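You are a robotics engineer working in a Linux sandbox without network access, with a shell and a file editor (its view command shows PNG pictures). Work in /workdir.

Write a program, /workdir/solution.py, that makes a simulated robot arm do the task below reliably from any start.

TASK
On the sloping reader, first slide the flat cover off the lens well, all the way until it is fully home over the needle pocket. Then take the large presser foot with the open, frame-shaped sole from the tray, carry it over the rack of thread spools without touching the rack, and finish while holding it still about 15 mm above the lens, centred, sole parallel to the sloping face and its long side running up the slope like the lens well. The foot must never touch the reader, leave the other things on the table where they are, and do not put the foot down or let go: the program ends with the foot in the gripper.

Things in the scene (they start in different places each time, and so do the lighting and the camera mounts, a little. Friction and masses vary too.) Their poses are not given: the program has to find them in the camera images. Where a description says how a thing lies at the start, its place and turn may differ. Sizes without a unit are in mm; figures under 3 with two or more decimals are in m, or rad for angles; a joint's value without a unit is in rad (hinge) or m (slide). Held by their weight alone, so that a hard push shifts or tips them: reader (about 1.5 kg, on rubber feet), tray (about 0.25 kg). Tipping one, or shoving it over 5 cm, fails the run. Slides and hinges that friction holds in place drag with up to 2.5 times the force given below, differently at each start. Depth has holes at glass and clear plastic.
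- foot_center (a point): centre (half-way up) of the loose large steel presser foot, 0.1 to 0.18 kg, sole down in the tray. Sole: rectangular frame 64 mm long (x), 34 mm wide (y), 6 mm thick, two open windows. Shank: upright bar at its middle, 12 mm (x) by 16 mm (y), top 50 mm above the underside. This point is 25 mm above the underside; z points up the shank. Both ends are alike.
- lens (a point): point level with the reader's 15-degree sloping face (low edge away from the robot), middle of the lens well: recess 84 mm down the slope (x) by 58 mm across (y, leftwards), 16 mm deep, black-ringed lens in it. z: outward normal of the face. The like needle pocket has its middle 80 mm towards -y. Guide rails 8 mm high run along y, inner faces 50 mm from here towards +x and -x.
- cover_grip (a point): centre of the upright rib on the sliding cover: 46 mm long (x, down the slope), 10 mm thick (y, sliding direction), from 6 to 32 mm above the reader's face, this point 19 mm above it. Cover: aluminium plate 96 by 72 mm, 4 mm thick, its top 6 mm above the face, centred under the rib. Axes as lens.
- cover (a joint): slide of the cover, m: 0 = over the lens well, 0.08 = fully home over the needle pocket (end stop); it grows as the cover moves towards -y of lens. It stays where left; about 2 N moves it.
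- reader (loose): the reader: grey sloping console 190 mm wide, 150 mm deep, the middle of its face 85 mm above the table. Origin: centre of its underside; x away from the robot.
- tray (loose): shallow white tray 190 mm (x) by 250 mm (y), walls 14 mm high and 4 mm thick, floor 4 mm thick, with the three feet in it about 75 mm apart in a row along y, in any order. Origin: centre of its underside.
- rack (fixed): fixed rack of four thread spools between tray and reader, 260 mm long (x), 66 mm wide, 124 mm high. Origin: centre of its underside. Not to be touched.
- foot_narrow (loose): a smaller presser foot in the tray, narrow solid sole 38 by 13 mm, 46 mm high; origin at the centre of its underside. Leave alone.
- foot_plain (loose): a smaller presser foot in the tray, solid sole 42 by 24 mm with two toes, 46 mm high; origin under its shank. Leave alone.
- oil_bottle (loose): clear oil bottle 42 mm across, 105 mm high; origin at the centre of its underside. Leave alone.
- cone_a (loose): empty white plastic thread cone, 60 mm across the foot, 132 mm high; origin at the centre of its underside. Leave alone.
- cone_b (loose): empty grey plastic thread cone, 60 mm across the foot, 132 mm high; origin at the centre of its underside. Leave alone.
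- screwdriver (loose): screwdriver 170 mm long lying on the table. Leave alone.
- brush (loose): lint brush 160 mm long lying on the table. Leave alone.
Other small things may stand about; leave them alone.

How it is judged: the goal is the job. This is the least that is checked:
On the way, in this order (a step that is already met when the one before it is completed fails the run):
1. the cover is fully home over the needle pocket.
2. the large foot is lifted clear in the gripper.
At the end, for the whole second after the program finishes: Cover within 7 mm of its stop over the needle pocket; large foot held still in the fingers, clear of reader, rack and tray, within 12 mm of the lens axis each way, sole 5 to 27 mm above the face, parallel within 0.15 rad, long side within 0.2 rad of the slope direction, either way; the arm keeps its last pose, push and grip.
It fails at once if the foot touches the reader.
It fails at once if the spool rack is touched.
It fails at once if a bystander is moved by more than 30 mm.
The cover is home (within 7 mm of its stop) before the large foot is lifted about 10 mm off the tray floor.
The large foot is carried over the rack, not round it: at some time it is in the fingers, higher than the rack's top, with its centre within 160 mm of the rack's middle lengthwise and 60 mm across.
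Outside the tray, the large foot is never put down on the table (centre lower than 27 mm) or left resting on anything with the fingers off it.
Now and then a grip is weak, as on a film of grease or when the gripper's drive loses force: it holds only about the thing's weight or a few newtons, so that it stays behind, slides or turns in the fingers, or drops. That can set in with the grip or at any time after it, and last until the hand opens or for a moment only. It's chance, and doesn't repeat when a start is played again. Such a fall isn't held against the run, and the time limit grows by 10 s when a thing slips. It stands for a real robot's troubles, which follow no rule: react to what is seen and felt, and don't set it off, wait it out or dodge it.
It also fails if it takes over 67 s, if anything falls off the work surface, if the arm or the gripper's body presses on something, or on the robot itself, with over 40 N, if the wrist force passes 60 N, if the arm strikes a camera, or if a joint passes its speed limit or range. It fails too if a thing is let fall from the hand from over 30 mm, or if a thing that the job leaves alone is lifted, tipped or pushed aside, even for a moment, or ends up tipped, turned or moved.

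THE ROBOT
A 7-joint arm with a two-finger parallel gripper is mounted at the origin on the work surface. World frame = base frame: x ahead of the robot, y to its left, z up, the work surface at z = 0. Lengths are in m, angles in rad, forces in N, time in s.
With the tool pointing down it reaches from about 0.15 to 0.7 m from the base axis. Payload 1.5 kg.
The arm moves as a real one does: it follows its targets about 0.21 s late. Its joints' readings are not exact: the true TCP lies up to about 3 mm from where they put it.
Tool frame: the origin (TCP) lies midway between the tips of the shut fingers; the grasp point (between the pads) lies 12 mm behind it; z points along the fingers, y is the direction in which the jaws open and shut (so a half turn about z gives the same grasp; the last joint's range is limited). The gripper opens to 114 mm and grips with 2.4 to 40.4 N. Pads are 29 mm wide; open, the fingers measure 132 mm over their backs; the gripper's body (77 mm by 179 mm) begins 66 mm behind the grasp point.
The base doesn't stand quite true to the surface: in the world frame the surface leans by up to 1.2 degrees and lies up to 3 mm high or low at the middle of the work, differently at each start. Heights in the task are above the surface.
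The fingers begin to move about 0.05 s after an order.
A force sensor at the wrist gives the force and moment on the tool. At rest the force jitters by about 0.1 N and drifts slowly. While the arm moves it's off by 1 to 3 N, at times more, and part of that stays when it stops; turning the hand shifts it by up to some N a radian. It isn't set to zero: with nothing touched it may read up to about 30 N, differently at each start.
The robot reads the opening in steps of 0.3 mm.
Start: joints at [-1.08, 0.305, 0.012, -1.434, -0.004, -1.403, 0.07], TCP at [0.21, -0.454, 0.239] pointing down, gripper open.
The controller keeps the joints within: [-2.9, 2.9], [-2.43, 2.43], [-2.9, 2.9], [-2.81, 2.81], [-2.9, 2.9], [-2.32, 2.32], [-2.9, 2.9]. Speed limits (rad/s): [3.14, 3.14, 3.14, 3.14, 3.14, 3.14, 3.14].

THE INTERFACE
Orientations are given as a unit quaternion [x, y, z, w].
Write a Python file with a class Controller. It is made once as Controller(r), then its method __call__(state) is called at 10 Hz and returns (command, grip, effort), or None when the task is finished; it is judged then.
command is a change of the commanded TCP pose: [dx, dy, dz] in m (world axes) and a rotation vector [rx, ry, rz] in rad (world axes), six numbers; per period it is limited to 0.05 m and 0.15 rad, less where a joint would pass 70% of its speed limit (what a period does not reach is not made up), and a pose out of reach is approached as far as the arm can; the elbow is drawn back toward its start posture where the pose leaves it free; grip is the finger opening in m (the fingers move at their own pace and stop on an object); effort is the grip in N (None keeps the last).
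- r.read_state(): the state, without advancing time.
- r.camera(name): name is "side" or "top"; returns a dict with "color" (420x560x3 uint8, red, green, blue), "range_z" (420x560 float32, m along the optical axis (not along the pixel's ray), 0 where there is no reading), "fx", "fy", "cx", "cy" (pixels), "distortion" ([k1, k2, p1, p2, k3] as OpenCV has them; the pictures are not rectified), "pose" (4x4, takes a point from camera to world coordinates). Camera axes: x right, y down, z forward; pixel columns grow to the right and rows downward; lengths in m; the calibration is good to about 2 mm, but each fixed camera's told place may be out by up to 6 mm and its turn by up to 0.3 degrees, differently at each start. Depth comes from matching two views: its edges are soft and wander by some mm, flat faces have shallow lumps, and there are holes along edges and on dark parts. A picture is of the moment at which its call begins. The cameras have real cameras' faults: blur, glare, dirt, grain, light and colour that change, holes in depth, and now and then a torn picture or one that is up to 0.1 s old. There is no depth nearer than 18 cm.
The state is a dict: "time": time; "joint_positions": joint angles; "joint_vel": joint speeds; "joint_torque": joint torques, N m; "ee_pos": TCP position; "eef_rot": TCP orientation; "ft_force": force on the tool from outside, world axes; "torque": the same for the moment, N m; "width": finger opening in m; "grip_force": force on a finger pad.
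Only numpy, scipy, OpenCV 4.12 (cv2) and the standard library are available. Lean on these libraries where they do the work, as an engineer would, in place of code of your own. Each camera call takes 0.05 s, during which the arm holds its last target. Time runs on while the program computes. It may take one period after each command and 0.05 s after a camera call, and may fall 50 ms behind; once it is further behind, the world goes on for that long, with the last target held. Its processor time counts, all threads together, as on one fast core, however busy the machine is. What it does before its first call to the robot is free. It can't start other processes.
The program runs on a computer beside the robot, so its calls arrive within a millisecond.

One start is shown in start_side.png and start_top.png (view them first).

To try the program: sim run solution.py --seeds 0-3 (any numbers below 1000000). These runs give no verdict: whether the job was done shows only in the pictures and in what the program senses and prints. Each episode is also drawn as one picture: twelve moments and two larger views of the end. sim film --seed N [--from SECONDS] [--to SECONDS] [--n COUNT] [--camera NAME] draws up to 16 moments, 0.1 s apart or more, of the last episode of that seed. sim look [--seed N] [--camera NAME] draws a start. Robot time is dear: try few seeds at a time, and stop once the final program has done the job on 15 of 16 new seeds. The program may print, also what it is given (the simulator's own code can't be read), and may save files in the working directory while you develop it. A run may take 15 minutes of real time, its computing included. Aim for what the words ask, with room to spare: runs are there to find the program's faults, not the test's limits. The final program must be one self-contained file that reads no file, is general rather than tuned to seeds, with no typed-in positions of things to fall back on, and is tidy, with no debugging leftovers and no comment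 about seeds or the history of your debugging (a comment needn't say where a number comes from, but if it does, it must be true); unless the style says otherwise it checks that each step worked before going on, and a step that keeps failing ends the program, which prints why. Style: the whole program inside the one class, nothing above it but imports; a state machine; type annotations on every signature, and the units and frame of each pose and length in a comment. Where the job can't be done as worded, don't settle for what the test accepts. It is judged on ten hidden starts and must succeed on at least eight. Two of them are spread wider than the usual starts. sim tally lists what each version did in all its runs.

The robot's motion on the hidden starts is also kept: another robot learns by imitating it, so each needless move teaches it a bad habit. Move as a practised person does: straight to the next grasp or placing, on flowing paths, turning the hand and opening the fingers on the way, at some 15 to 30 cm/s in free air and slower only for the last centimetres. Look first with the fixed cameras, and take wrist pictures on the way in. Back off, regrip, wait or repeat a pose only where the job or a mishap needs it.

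View /workdir/start_side.png

View /workdir/start_top.png

```bash
cd /workdir; ls -la; sim --help; sim run --help; sim look --help; sim film --help; python3 --version; nproc
```

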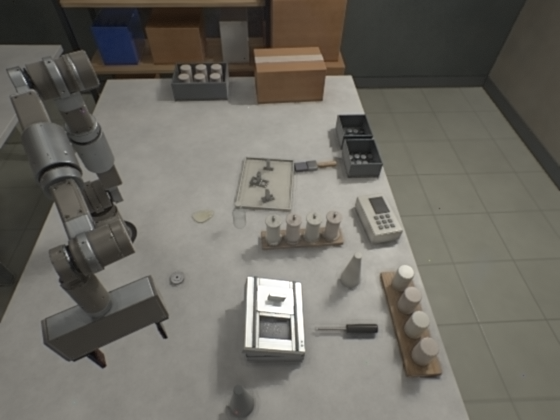

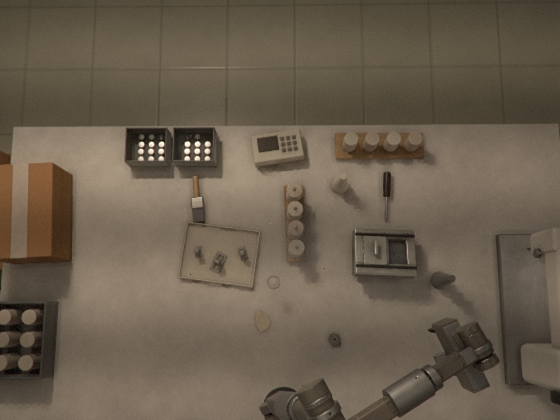

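```text
total 540
drwxr-xr-x  3 agent agent   4096 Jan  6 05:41 .
drwxr-xr-x 23 root  root    4096 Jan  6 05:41 ..
drwxr-xr-x  2 agent agent   4096 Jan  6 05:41 pics
-rw-r--r--  1 agent agent 244785 Jan  1  1970 start_side.png
-rw-r--r--  1 agent agent 292638 Jan  1  1970 start_top.png
usage: sim [-h] {run,look,film,tally} ...

positional arguments:
  {run,look,film,tally}

options:
  -h, --help            show this help message and exit
usage: sim run [-h] [--seeds SEEDS] [--film] program

positional arguments:
  program

options:
  -h, --help     show this help message and exit
  --seeds SEEDS
  --film
usage: sim look [-h] [--seed SEED] [--camera CAMERA]

options:
  -h, --help       show this help message and exit
  --seed SEED
  --camera CAMERA
usage: sim film [-h] [--seed SEED] [--from START] [--to STOP] [--n N]
                [--camera CAMERA]

options:
  -h, --help       show this help message and exit
  --seed SEED
  --from START
  --to STOP
  --n N
  --camera CAMERA
Python 3.13.15
4
```

```bash
cd /workdir; mkdir -p dev data; cat > dev/cap.py <<'E'
import numpy as np, pickle, time, os
class Controller:
    def __init__(s, r):
        s.r=r
    def __call__(s, st):
        d={'state':st,'top':[],'side':[]}
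        for i in range(4):
            for n in ('top','side'):
                d[n].append(s.r.camera(n))
        k=len(os.listdir('/workdir/data'))
        pickle.dump(d,open('/workdir/data/cap_%d_%d.pkl'%(time.time_ns(),os.getpid()),'wb'))
        print(st)
        for n in ('top','side'):
            print({k:v for k,v in d[n][0].items() if k not in('color','range_z')})
        return None
E
sim run dev/cap.py --seeds 0-1; ls -la data pics; python3 -c "import matplotlib; print('mpl')"; python3 -c "import scipy, cv2, numpy; print(scipy.__version__, cv2.__version__, numpy.__version__)"
```

```text
seed 0: ran (1.7 s)
  peaks (forces smoothed over 0.04 s; joint_speed as a share of its limit): {'wrist_N': 0.23, 'joint_speed': 0.01}
  printed:
    {'time': 0.0, 'joint_positions': array([-1.07823239e+00,  3.04906272e-01,  1.44907531e-02, -1.43871784e+00,
            1.18947695e-03, -1.40007818e+00,  6.81135360e-02]), 'joint_vel': array([ 8.11000358e-03, -1.45752422e-03, -9.51595001e-04,  9.25765696e-05,
            6.90306488e-03,  4.69173650e-03,  4.93532753e-04]), 'joint_torque': array([-1.77716043e-01, -1.96457675e+01, -6.12457905e-01,  8.29347444e+00,
           -4.19558289e-01, -1.06042974e-03,  4.40231273e-03]), 'ee_pos': array([ 0.21264814, -0.45147299,  0.23648764]), 'eef_rot': array([ 8.43855379e-01, -5.36562572e-01,  4.05590352e-04, -2.92237098e-03]), 'ft_force': array([  7.16019244,  14.03511434, -23.52624495]), 'torque': array([ 0.4376237 , -0.01978177,  0.11968108]), 'grip_force': 0.0, 'width': 0.11416299999999999}
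    {'fx': 517.8833333333333, 'fy': 517.8833333333333, 'cx': 274.71666666666664, 'cy': 230.14999999999998, 'distortion': array([0.0107, 0.    , 0.    , 0.    , 0.    ]), 'pose': array([[-0.00732103, -0.98839874,  0.15170476,  0.30518618],
           [-0.99991903,  0.008815  ,  0.00917769, -0.0151382 ],
           [-0.01040849, -0.15162528, -0.98838324,  1.71009828],
           [ 0.        ,  0.        ,  0.        ,  1.        ]])}
    {'fx': 372.89000000000004, 'fy': 372.89000000000004, 'cx': 279.5, 'cy': 209.5, 'distortion': array([-0.05,  0.06,  0.  ,  0.  ,  0.  ]), 'pose': array([[ 0.99481383, -0.07423874,  0.06952742,  0.47575025],
           [-0.10166725, -0.74618705,  0.65792754, -0.74643825],
           [ 0.00303675, -0.66158408, -0.74986485,  0.94151597],
           [ 0.        ,  0.        ,  0.        ,  1.        ]])}
seed 1: ran (1.7 s)
  peaks (forces smoothed over 0.04 s; joint_speed as a share of its limit): {'wrist_N': 0.25, 'joint_speed': 0.01}
  printed:
    {'time': 0.0, 'joint_positions': array([-1.08259688e+00,  3.09453932e-01,  1.43288127e-02, -1.43397891e+00,
            9.53254456e-04, -1.39998845e+00,  6.73900598e-02]), 'joint_vel': array([ 0.0016396 , -0.00133037,  0.00732397,  0.00297148,  0.02643754,
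           -0.00241384,  0.01128379]), 'joint_torque': array([ 2.64136967e-01, -1.51583904e+01, -4.29139523e-01,  1.05654530e+01,
           -3.41077570e-01, -4.37267231e-03,  1.01926777e-02]), 'ee_pos': array([ 0.21149245, -0.45421612,  0.23596106]), 'eef_rot': array([ 8.42841380e-01, -5.38154782e-01,  4.83812181e-04, -2.75772652e-03]), 'ft_force': array([  2.16554601, -13.18527875,  -6.06130438]), 'torque': array([ 0.03448887, -0.00453084,  0.00767073]), 'grip_force': 0.0, 'width': 0.11416299999999999}
    {'fx': 517.8833333333333, 'fy': 517.8833333333333, 'cx': 274.71666666666664, 'cy': 230.14999999999998, 'distortion': array([0.0107, 0.    , 0.    , 0.    , 0.    ]), 'pose': array([[-2.00229923e-02, -9.89742330e-01,  1.41453880e-01,
             3.15758435e-01],
           [-9.99792311e-01,  2.03586855e-02,  9.26232258e-04,
             1.63687938e-02],
           [-3.79654634e-03, -1.41405956e-01, -9.89944414e-01,
             1.73252267e+00],
           [ 0.00000000e+00,  0.00000000e+00,  0.00000000e+00,
             1.00000000e+00]])}
    {'fx': 372.89000000000004, 'fy': 372.89000000000004, 'cx': 279.5, 'cy': 209.5, 'distortion': array([-0.05,  0.06,  0.  ,  0.  ,  0.  ]), 'pose': array([[ 0.99114659, -0.12065492,  0.05541497,  0.49093661],
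           [-0.12798997, -0.75724505,  0.6404674 , -0.72052664],
           [-0.03531284, -0.64188965, -0.76598348,  0.9633395 ],
           [ 0.        ,  0.        ,  0.        ,  1.        ]])}
2 run
data:
total 25744
drwxr-xr-x 2 agent agent     4096 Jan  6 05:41 .
drwxr-xr-x 5 agent agent     4096 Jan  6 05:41 ..
-rw-r--r-- 1 agent agent 13175128 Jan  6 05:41 cap_1799214118854547468_880.pkl
-rw-r--r-- 1 agent agent 13175128 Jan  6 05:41 cap_1799214119026151244_879.pkl

pics:
total 8
drwxr-xr-x 2 agent agent 4096 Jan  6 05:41 .
drwxr-xr-x 5 agent agent 4096 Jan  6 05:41 ..
1.16.1 4.12.0 2.3.5
Traceback (most recent call last):
  File "<string>", line 1, in <module>
    import matplotlib; print('mpl')
    ^^^^^^^^^^^^^^^^^
ModuleNotFoundError: No module named 'matplotlib'
```

```bash
cd /workdir; cat > dev/util.py <<'E'
import numpy as np, cv2, pickle, glob
def cloud(c):
    h,w=c['range_z'].shape
    K=np.array([[c['fx'],0,c['cx']],[0,c['fy'],c['cy']],[0,0,1]])
    uv=np.stack(np.meshgrid(np.arange(w),np.arange(h)),-1).reshape(-1,1,2).astype(np.float32)
    n=cv2.undistortPoints(uv,K,np.array(c['distortion'])).reshape(h,w,2)
    p=np.dstack([n,np.ones((h,w))])*c['range_z'][...,None]
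    T=c['pose']
    P=p@T[:3,:3].T+T[:3,3]
    P[c['range_z']==0]=np.nan
    return P
def cm(z,a,b):
    v=cv2.applyColorMap(np.clip((np.nan_to_num(z)-a)/(b-a)*255,0,255).astype(np.uint8),cv2.COLORMAP_TURBO)
    v[np.isnan(z)]=0
    return v
E
cat > dev/v1.py <<'E'
import sys; sys.path.insert(0,'dev')
from util import *
fs=sorted(glob.glob('data/*.pkl'))
for i,f in enumerate(fs):
    d=pickle.load(open(f,'rb'))
    rows=[]
    for n in('top','side'):
        c=d[n][0]; P=cloud(c)
        rows.append(np.hstack([c['color'][...,::-1],cm(P[...,2],-0.02,0.15)]))
    cv2.imwrite(f'pics/v{i}.png',cv2.resize(np.vstack(rows),None,fx=1.6,fy=1.6,interpolation=cv2.INTER_NEAREST))
E
python3 dev/v1.py; ls pics
```

View /workdir/pics/v0.png

View /workdir/pics/v1.png

```text
v0.png
v1.png
```

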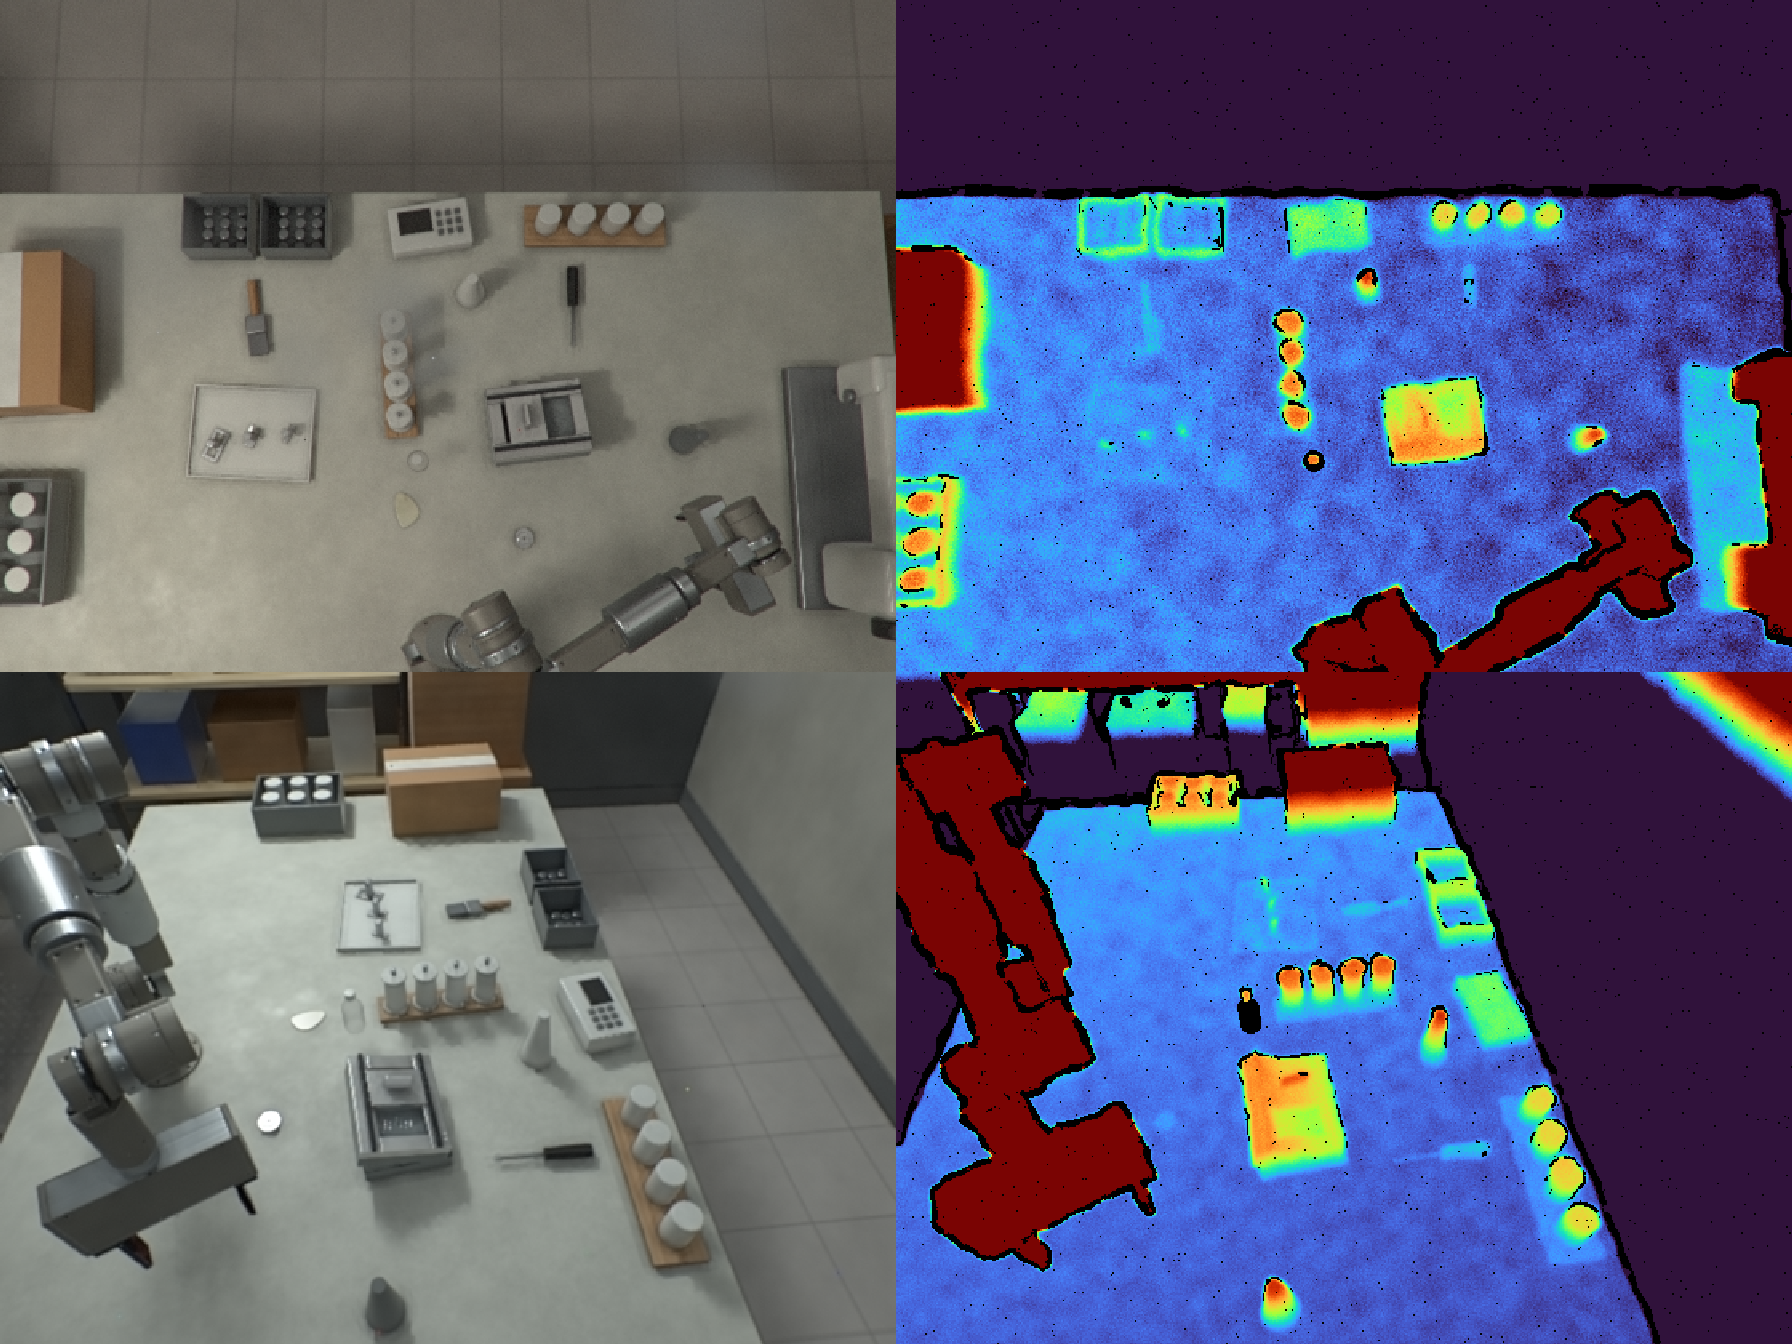

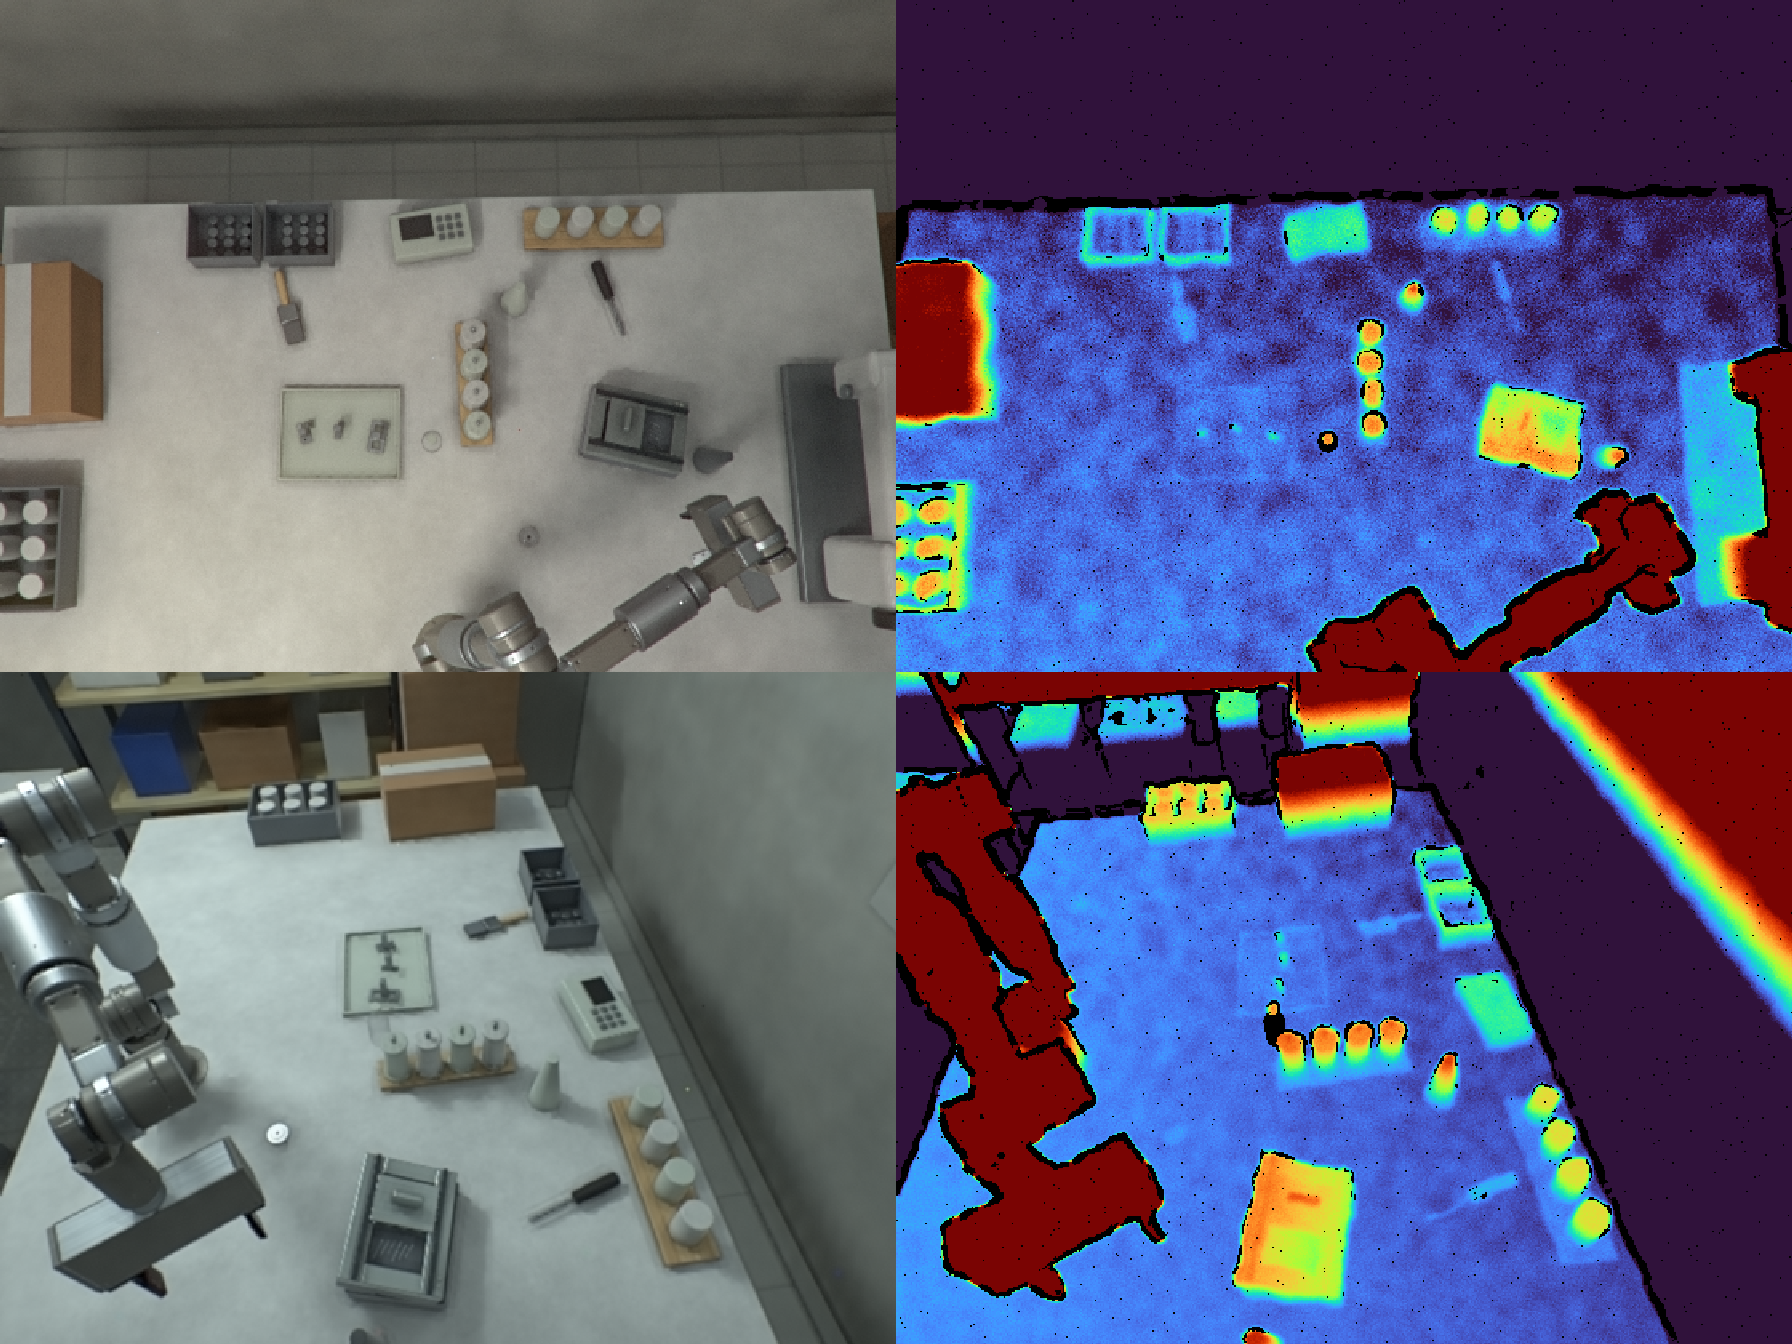

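```bash
cd /workdir; rm data/*; cat > dev/cap.py <<'E'
import numpy as np, pickle, time, os
class Controller:
    def __init__(s, r):
        s.r=r
    def __call__(s, st):
        d={'state':st,'top':[],'side':[]}
        for i in range(4):
            for n in ('top','side'):
                d[n].append(s.r.camera(n))
        tag='%05d'%(abs(d['top'][0]['pose'][2,3]*1e7)%100000)
        pickle.dump(d,open('/workdir/data/cap_%s.pkl'%tag,'wb'))
        print(tag)
        return None
E
sim run dev/cap.py --seeds 0-15 > dev/cap.log; python3 - <<'E'
import re,os
t=open('dev/cap.log').read()
for s,tag in re.findall(r'seed (\d+):.*?printed:\s+(\d+)',t,re.S):
    os.rename(f'data/cap_{tag}.pkl',f'data/s{int(s):03d}.pkl')
E
ls data pics; sim tally
cat > dev/v2.py <<'E'
import sys; sys.path.insert(0,'dev')
from util import *
fs=sorted(glob.glob('data/s*.pkl'))
for n in ('top','side'):
    ims=[]
    for f in fs:
        d=pickle.load(open(f,'rb'))
        im=d[n][0]['color'][...,::-1]
        ims.append(im[110:380,70:520] if n=='top' else im[90:420,130:450])
    k=4
    cv2.imwrite(f'pics/all_{n}.png',np.vstack([np.hstack(ims[i:i+k]) for i in range(0,16,k)]))
E
python3 dev/v2.py
```

View /workdir/pics/all_top.png

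View /workdir/pics/all_side.png

```text
data:
s000.pkl
s001.pkl
s002.pkl
s003.pkl
s004.pkl
s005.pkl
s006.pkl
s007.pkl
s008.pkl
s009.pkl
s010.pkl
s011.pkl
s012.pkl
s013.pkl
s014.pkl
s015.pkl

pics:
v0.png
v1.png
version 1, dev/cap.py: 2 runs, on seeds 0-1; peak wrist force 0 N, highest fall 0 mm, largest shift of a thing to be left alone 0 mm
version 2, dev/cap.py: 16 runs, on seeds 0-15; peak wrist force 1 N, highest fall 0 mm, largest shift of a thing to be left alone 0 mm
The program as it stands hasn't run.
```

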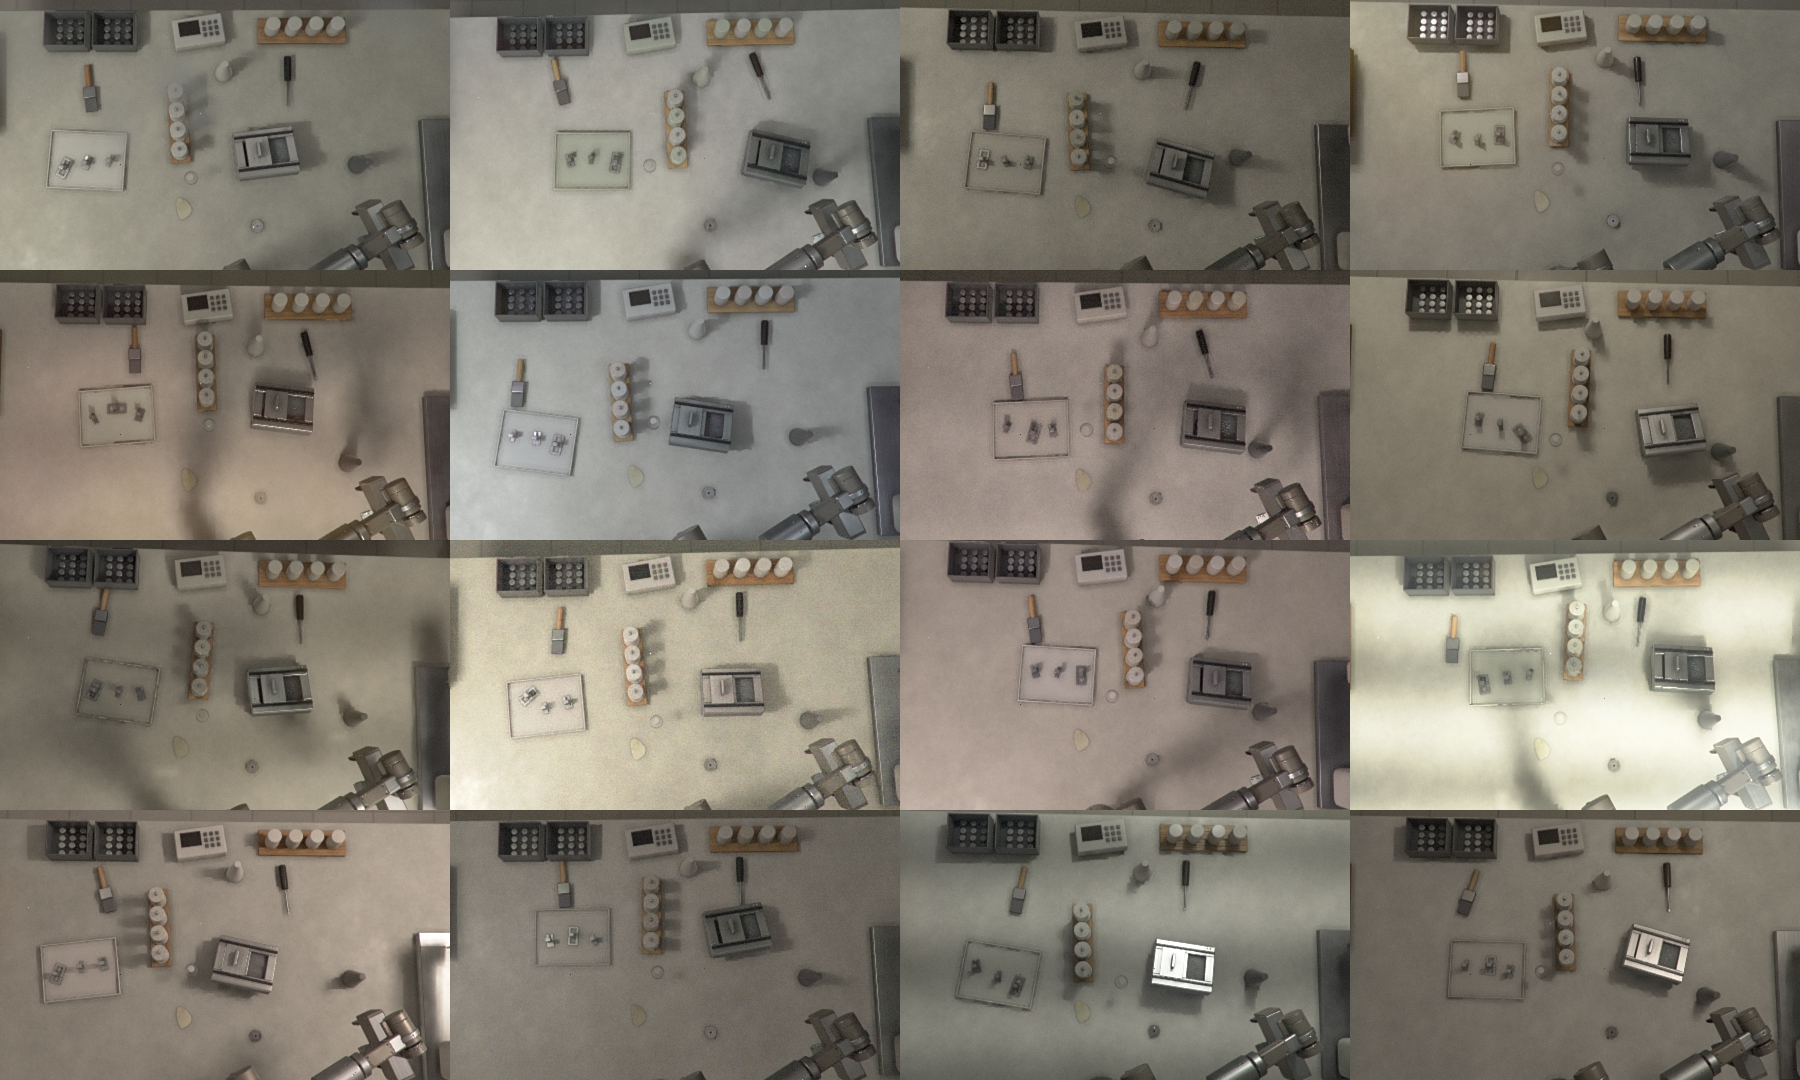

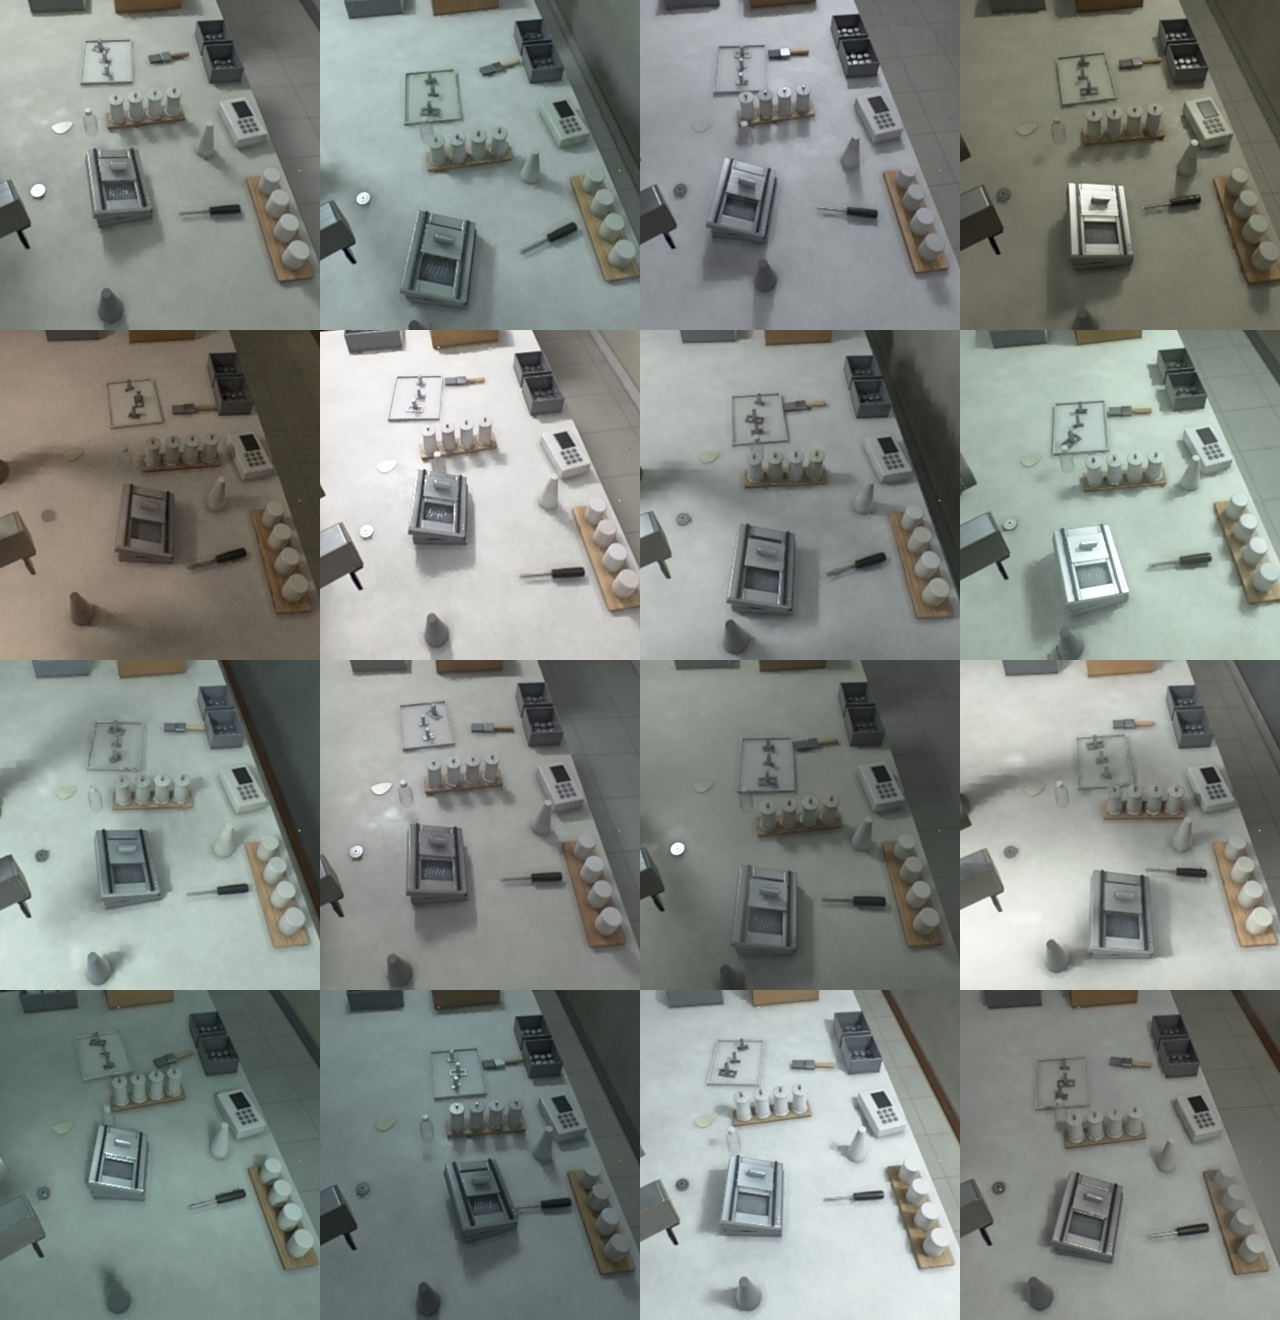

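```bash
cd /workdir; cat >> dev/util.py <<'E'
def proj(c,P):
    T=c['pose']; p=(P-T[:3,3])@T[:3,:3]
    n=p[...,:2]/p[...,2:]
    r2=(n**2).sum(-1,keepdims=True); k=c['distortion']
    n=n*(1+k[0]*r2+k[1]*r2**2)
    return n*[c['fx'],c['fy']]+[c['cx'],c['cy']]
def avg(cs):
    c=dict(cs[0]); c['color']=np.mean([x['color'] for x in cs],0).astype(np.float32)
    z=np.array([x['range_z'] for x in cs]); n=(z>0).sum(0)
    c['range_z']=np.where(n>=2,z.sum(0)/np.maximum(n,1),0)
    return c
def plane(P):
    Q=P.reshape(-1,3); Q=Q[np.isfinite(Q[:,2])]
    Q=Q[(Q[:,0]>.15)&(Q[:,0]<.75)&(abs(Q[:,1])<.55)&(abs(Q[:,2])<.03)]
    m=np.ones(len(Q),bool)
    A=np.c_[Q[:,:2],np.ones(len(Q))]
    for t in (.012,.008,.006,.006):
        k=np.linalg.lstsq(A[m],Q[m,2],rcond=None)[0]; m=abs(A@k-Q[:,2])<t
    return k,np.std((A@k-Q[:,2])[m])
E
cat > dev/v3.py <<'E'
import sys; sys.path.insert(0,'dev')
from util import *
fs=sorted(glob.glob('data/s*.pkl'))
tr=[(88,160),(142,160),(106,163),(130,140),(117,145),(88,172),(130,160),(152,155),(118,152),(97,165),(157,135),(158,137),(78,160),(123,127),(98,165),(137,160)]
ims=[];ims2=[]
for f,t in zip(fs,tr):
    d=pickle.load(open(f,'rb'))
    top,side=avg(d['top']),avg(d['side'])
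    Pt,Ps=cloud(top),cloud(side)
    kt,ks=plane(Pt),plane(Ps)
    print(f,np.round(np.degrees(kt[0][:2]),2),np.round(np.degrees(ks[0][:2]),2),round(1e3*kt[0]@[.45,0,1],1),round(1e3*ks[0]@[.45,0,1],1),round(kt[1]*1e3,1),round(ks[1]*1e3,1), np.round(Pt[t[1]+110,t[0]+70],3))
    u,v=t[0]+70,t[1]+110
    a=top['color'][v-18:v+18,u-38:u+38,::-1]
    a=cv2.resize(a,None,fx=6,fy=6,interpolation=cv2.INTER_CUBIC); a=np.clip(a/np.median(a)*170,0,255)
    ims.append(a)
    u,v=proj(side,Pt[v,u]).astype(int)
    a=side['color'][v-28:v+22,u-22:u+22,::-1]
    a=cv2.resize(a,None,fx=7,fy=7,interpolation=cv2.INTER_CUBIC); a=np.clip(a/np.median(a)*170,0,255)
    ims2.append(a)
cv2.imwrite(f'pics/a.png',np.vstack([np.hstack(ims[i:i+4]) for i in range(0,16,4)]))
cv2.imwrite(f'pics/b.png',np.vstack([np.hstack(ims2[i:i+4]) for i in range(0,16,4)]))
E
python3 dev/v3.py
```

View /workdir/pics/a.png

View /workdir/pics/b.png

```text
data/s000.pkl [-0.08  0.86] [-0.3   0.83] 2.0 3.9 2.9 1.9 [0.436 0.382 0.025]
data/s001.pkl [-1.18  0.31] [-1.1  -0.05] -3.5 1.3 2.9 2.0 [0.432 0.229 0.01 ]
data/s002.pkl [0.44 0.89] [0.44 0.96] -4.9 -3.6 2.9 1.9 [0.421 0.326 0.018]
data/s003.pkl [1.13 0.22] [1.2 0.1] 4.2 -7.1 2.9 1.9 [0.471 0.272 0.014]
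data/s004.pkl [-0.81 -0.2 ] [-0.75 -0.01] 2.1 3.7 2.9 2.0 [0.479 0.313 0.009]
data/s005.pkl [-0.1   1.12] [-0.01  1.19] -3.7 4.0 2.9 1.9 [0.389 0.389 0.015]
data/s006.pkl [-0.72 -0.01] [-0.59  0.19] 8.9 5.4 2.9 2.0 [0.431 0.237 0.042]
data/s007.pkl [0.77 0.9 ] [0.55 0.97] 1.6 -0.7 2.9 2.0 [0.442 0.195 0.013]
data/s008.pkl [-0.32 -0.09] [-0.53 -0.19] 1.8 -1.3 2.9 2.0 [0.448 0.275 0.022]
data/s009.pkl [-0.77 -0.37] [-0.97 -0.09] -1.7 -7.3 2.9 1.9 [0.433 0.37  0.005]
data/s010.pkl [-0.78  0.64] [-0.95  0.7 ] -0.9 5.9 2.9 1.9 [0.487 0.158 0.008]
data/s011.pkl [ 0.4  -0.39] [ 0.47 -0.24] -5.4 1.1 3.0 2.0 [0.503 0.18  0.005]
data/s012.pkl [ 0.9  -0.36] [ 0.65 -0.5 ] 1.7 0.8 2.9 2.0 [0.429 0.421 0.01 ]
data/s013.pkl [-0.45  0.36] [-0.93  0.4 ] 2.9 8.0 2.9 2.0 [0.541 0.288 0.016]
data/s014.pkl [ 0.46 -0.5 ] [ 0.59 -0.45] 1.9 -0.7 2.9 2.0 [0.383 0.351 0.018]
data/s015.pkl [0.04 1.02] [0.05 0.92] -4.8 -5.3 3.0 2.0 [0.412 0.251 0.01 ]
[ WARN:0@2.636] global loadsave.cpp:1063 imwrite_ Unsupported depth image for selected encoder is fallbacked to CV_8U.
```

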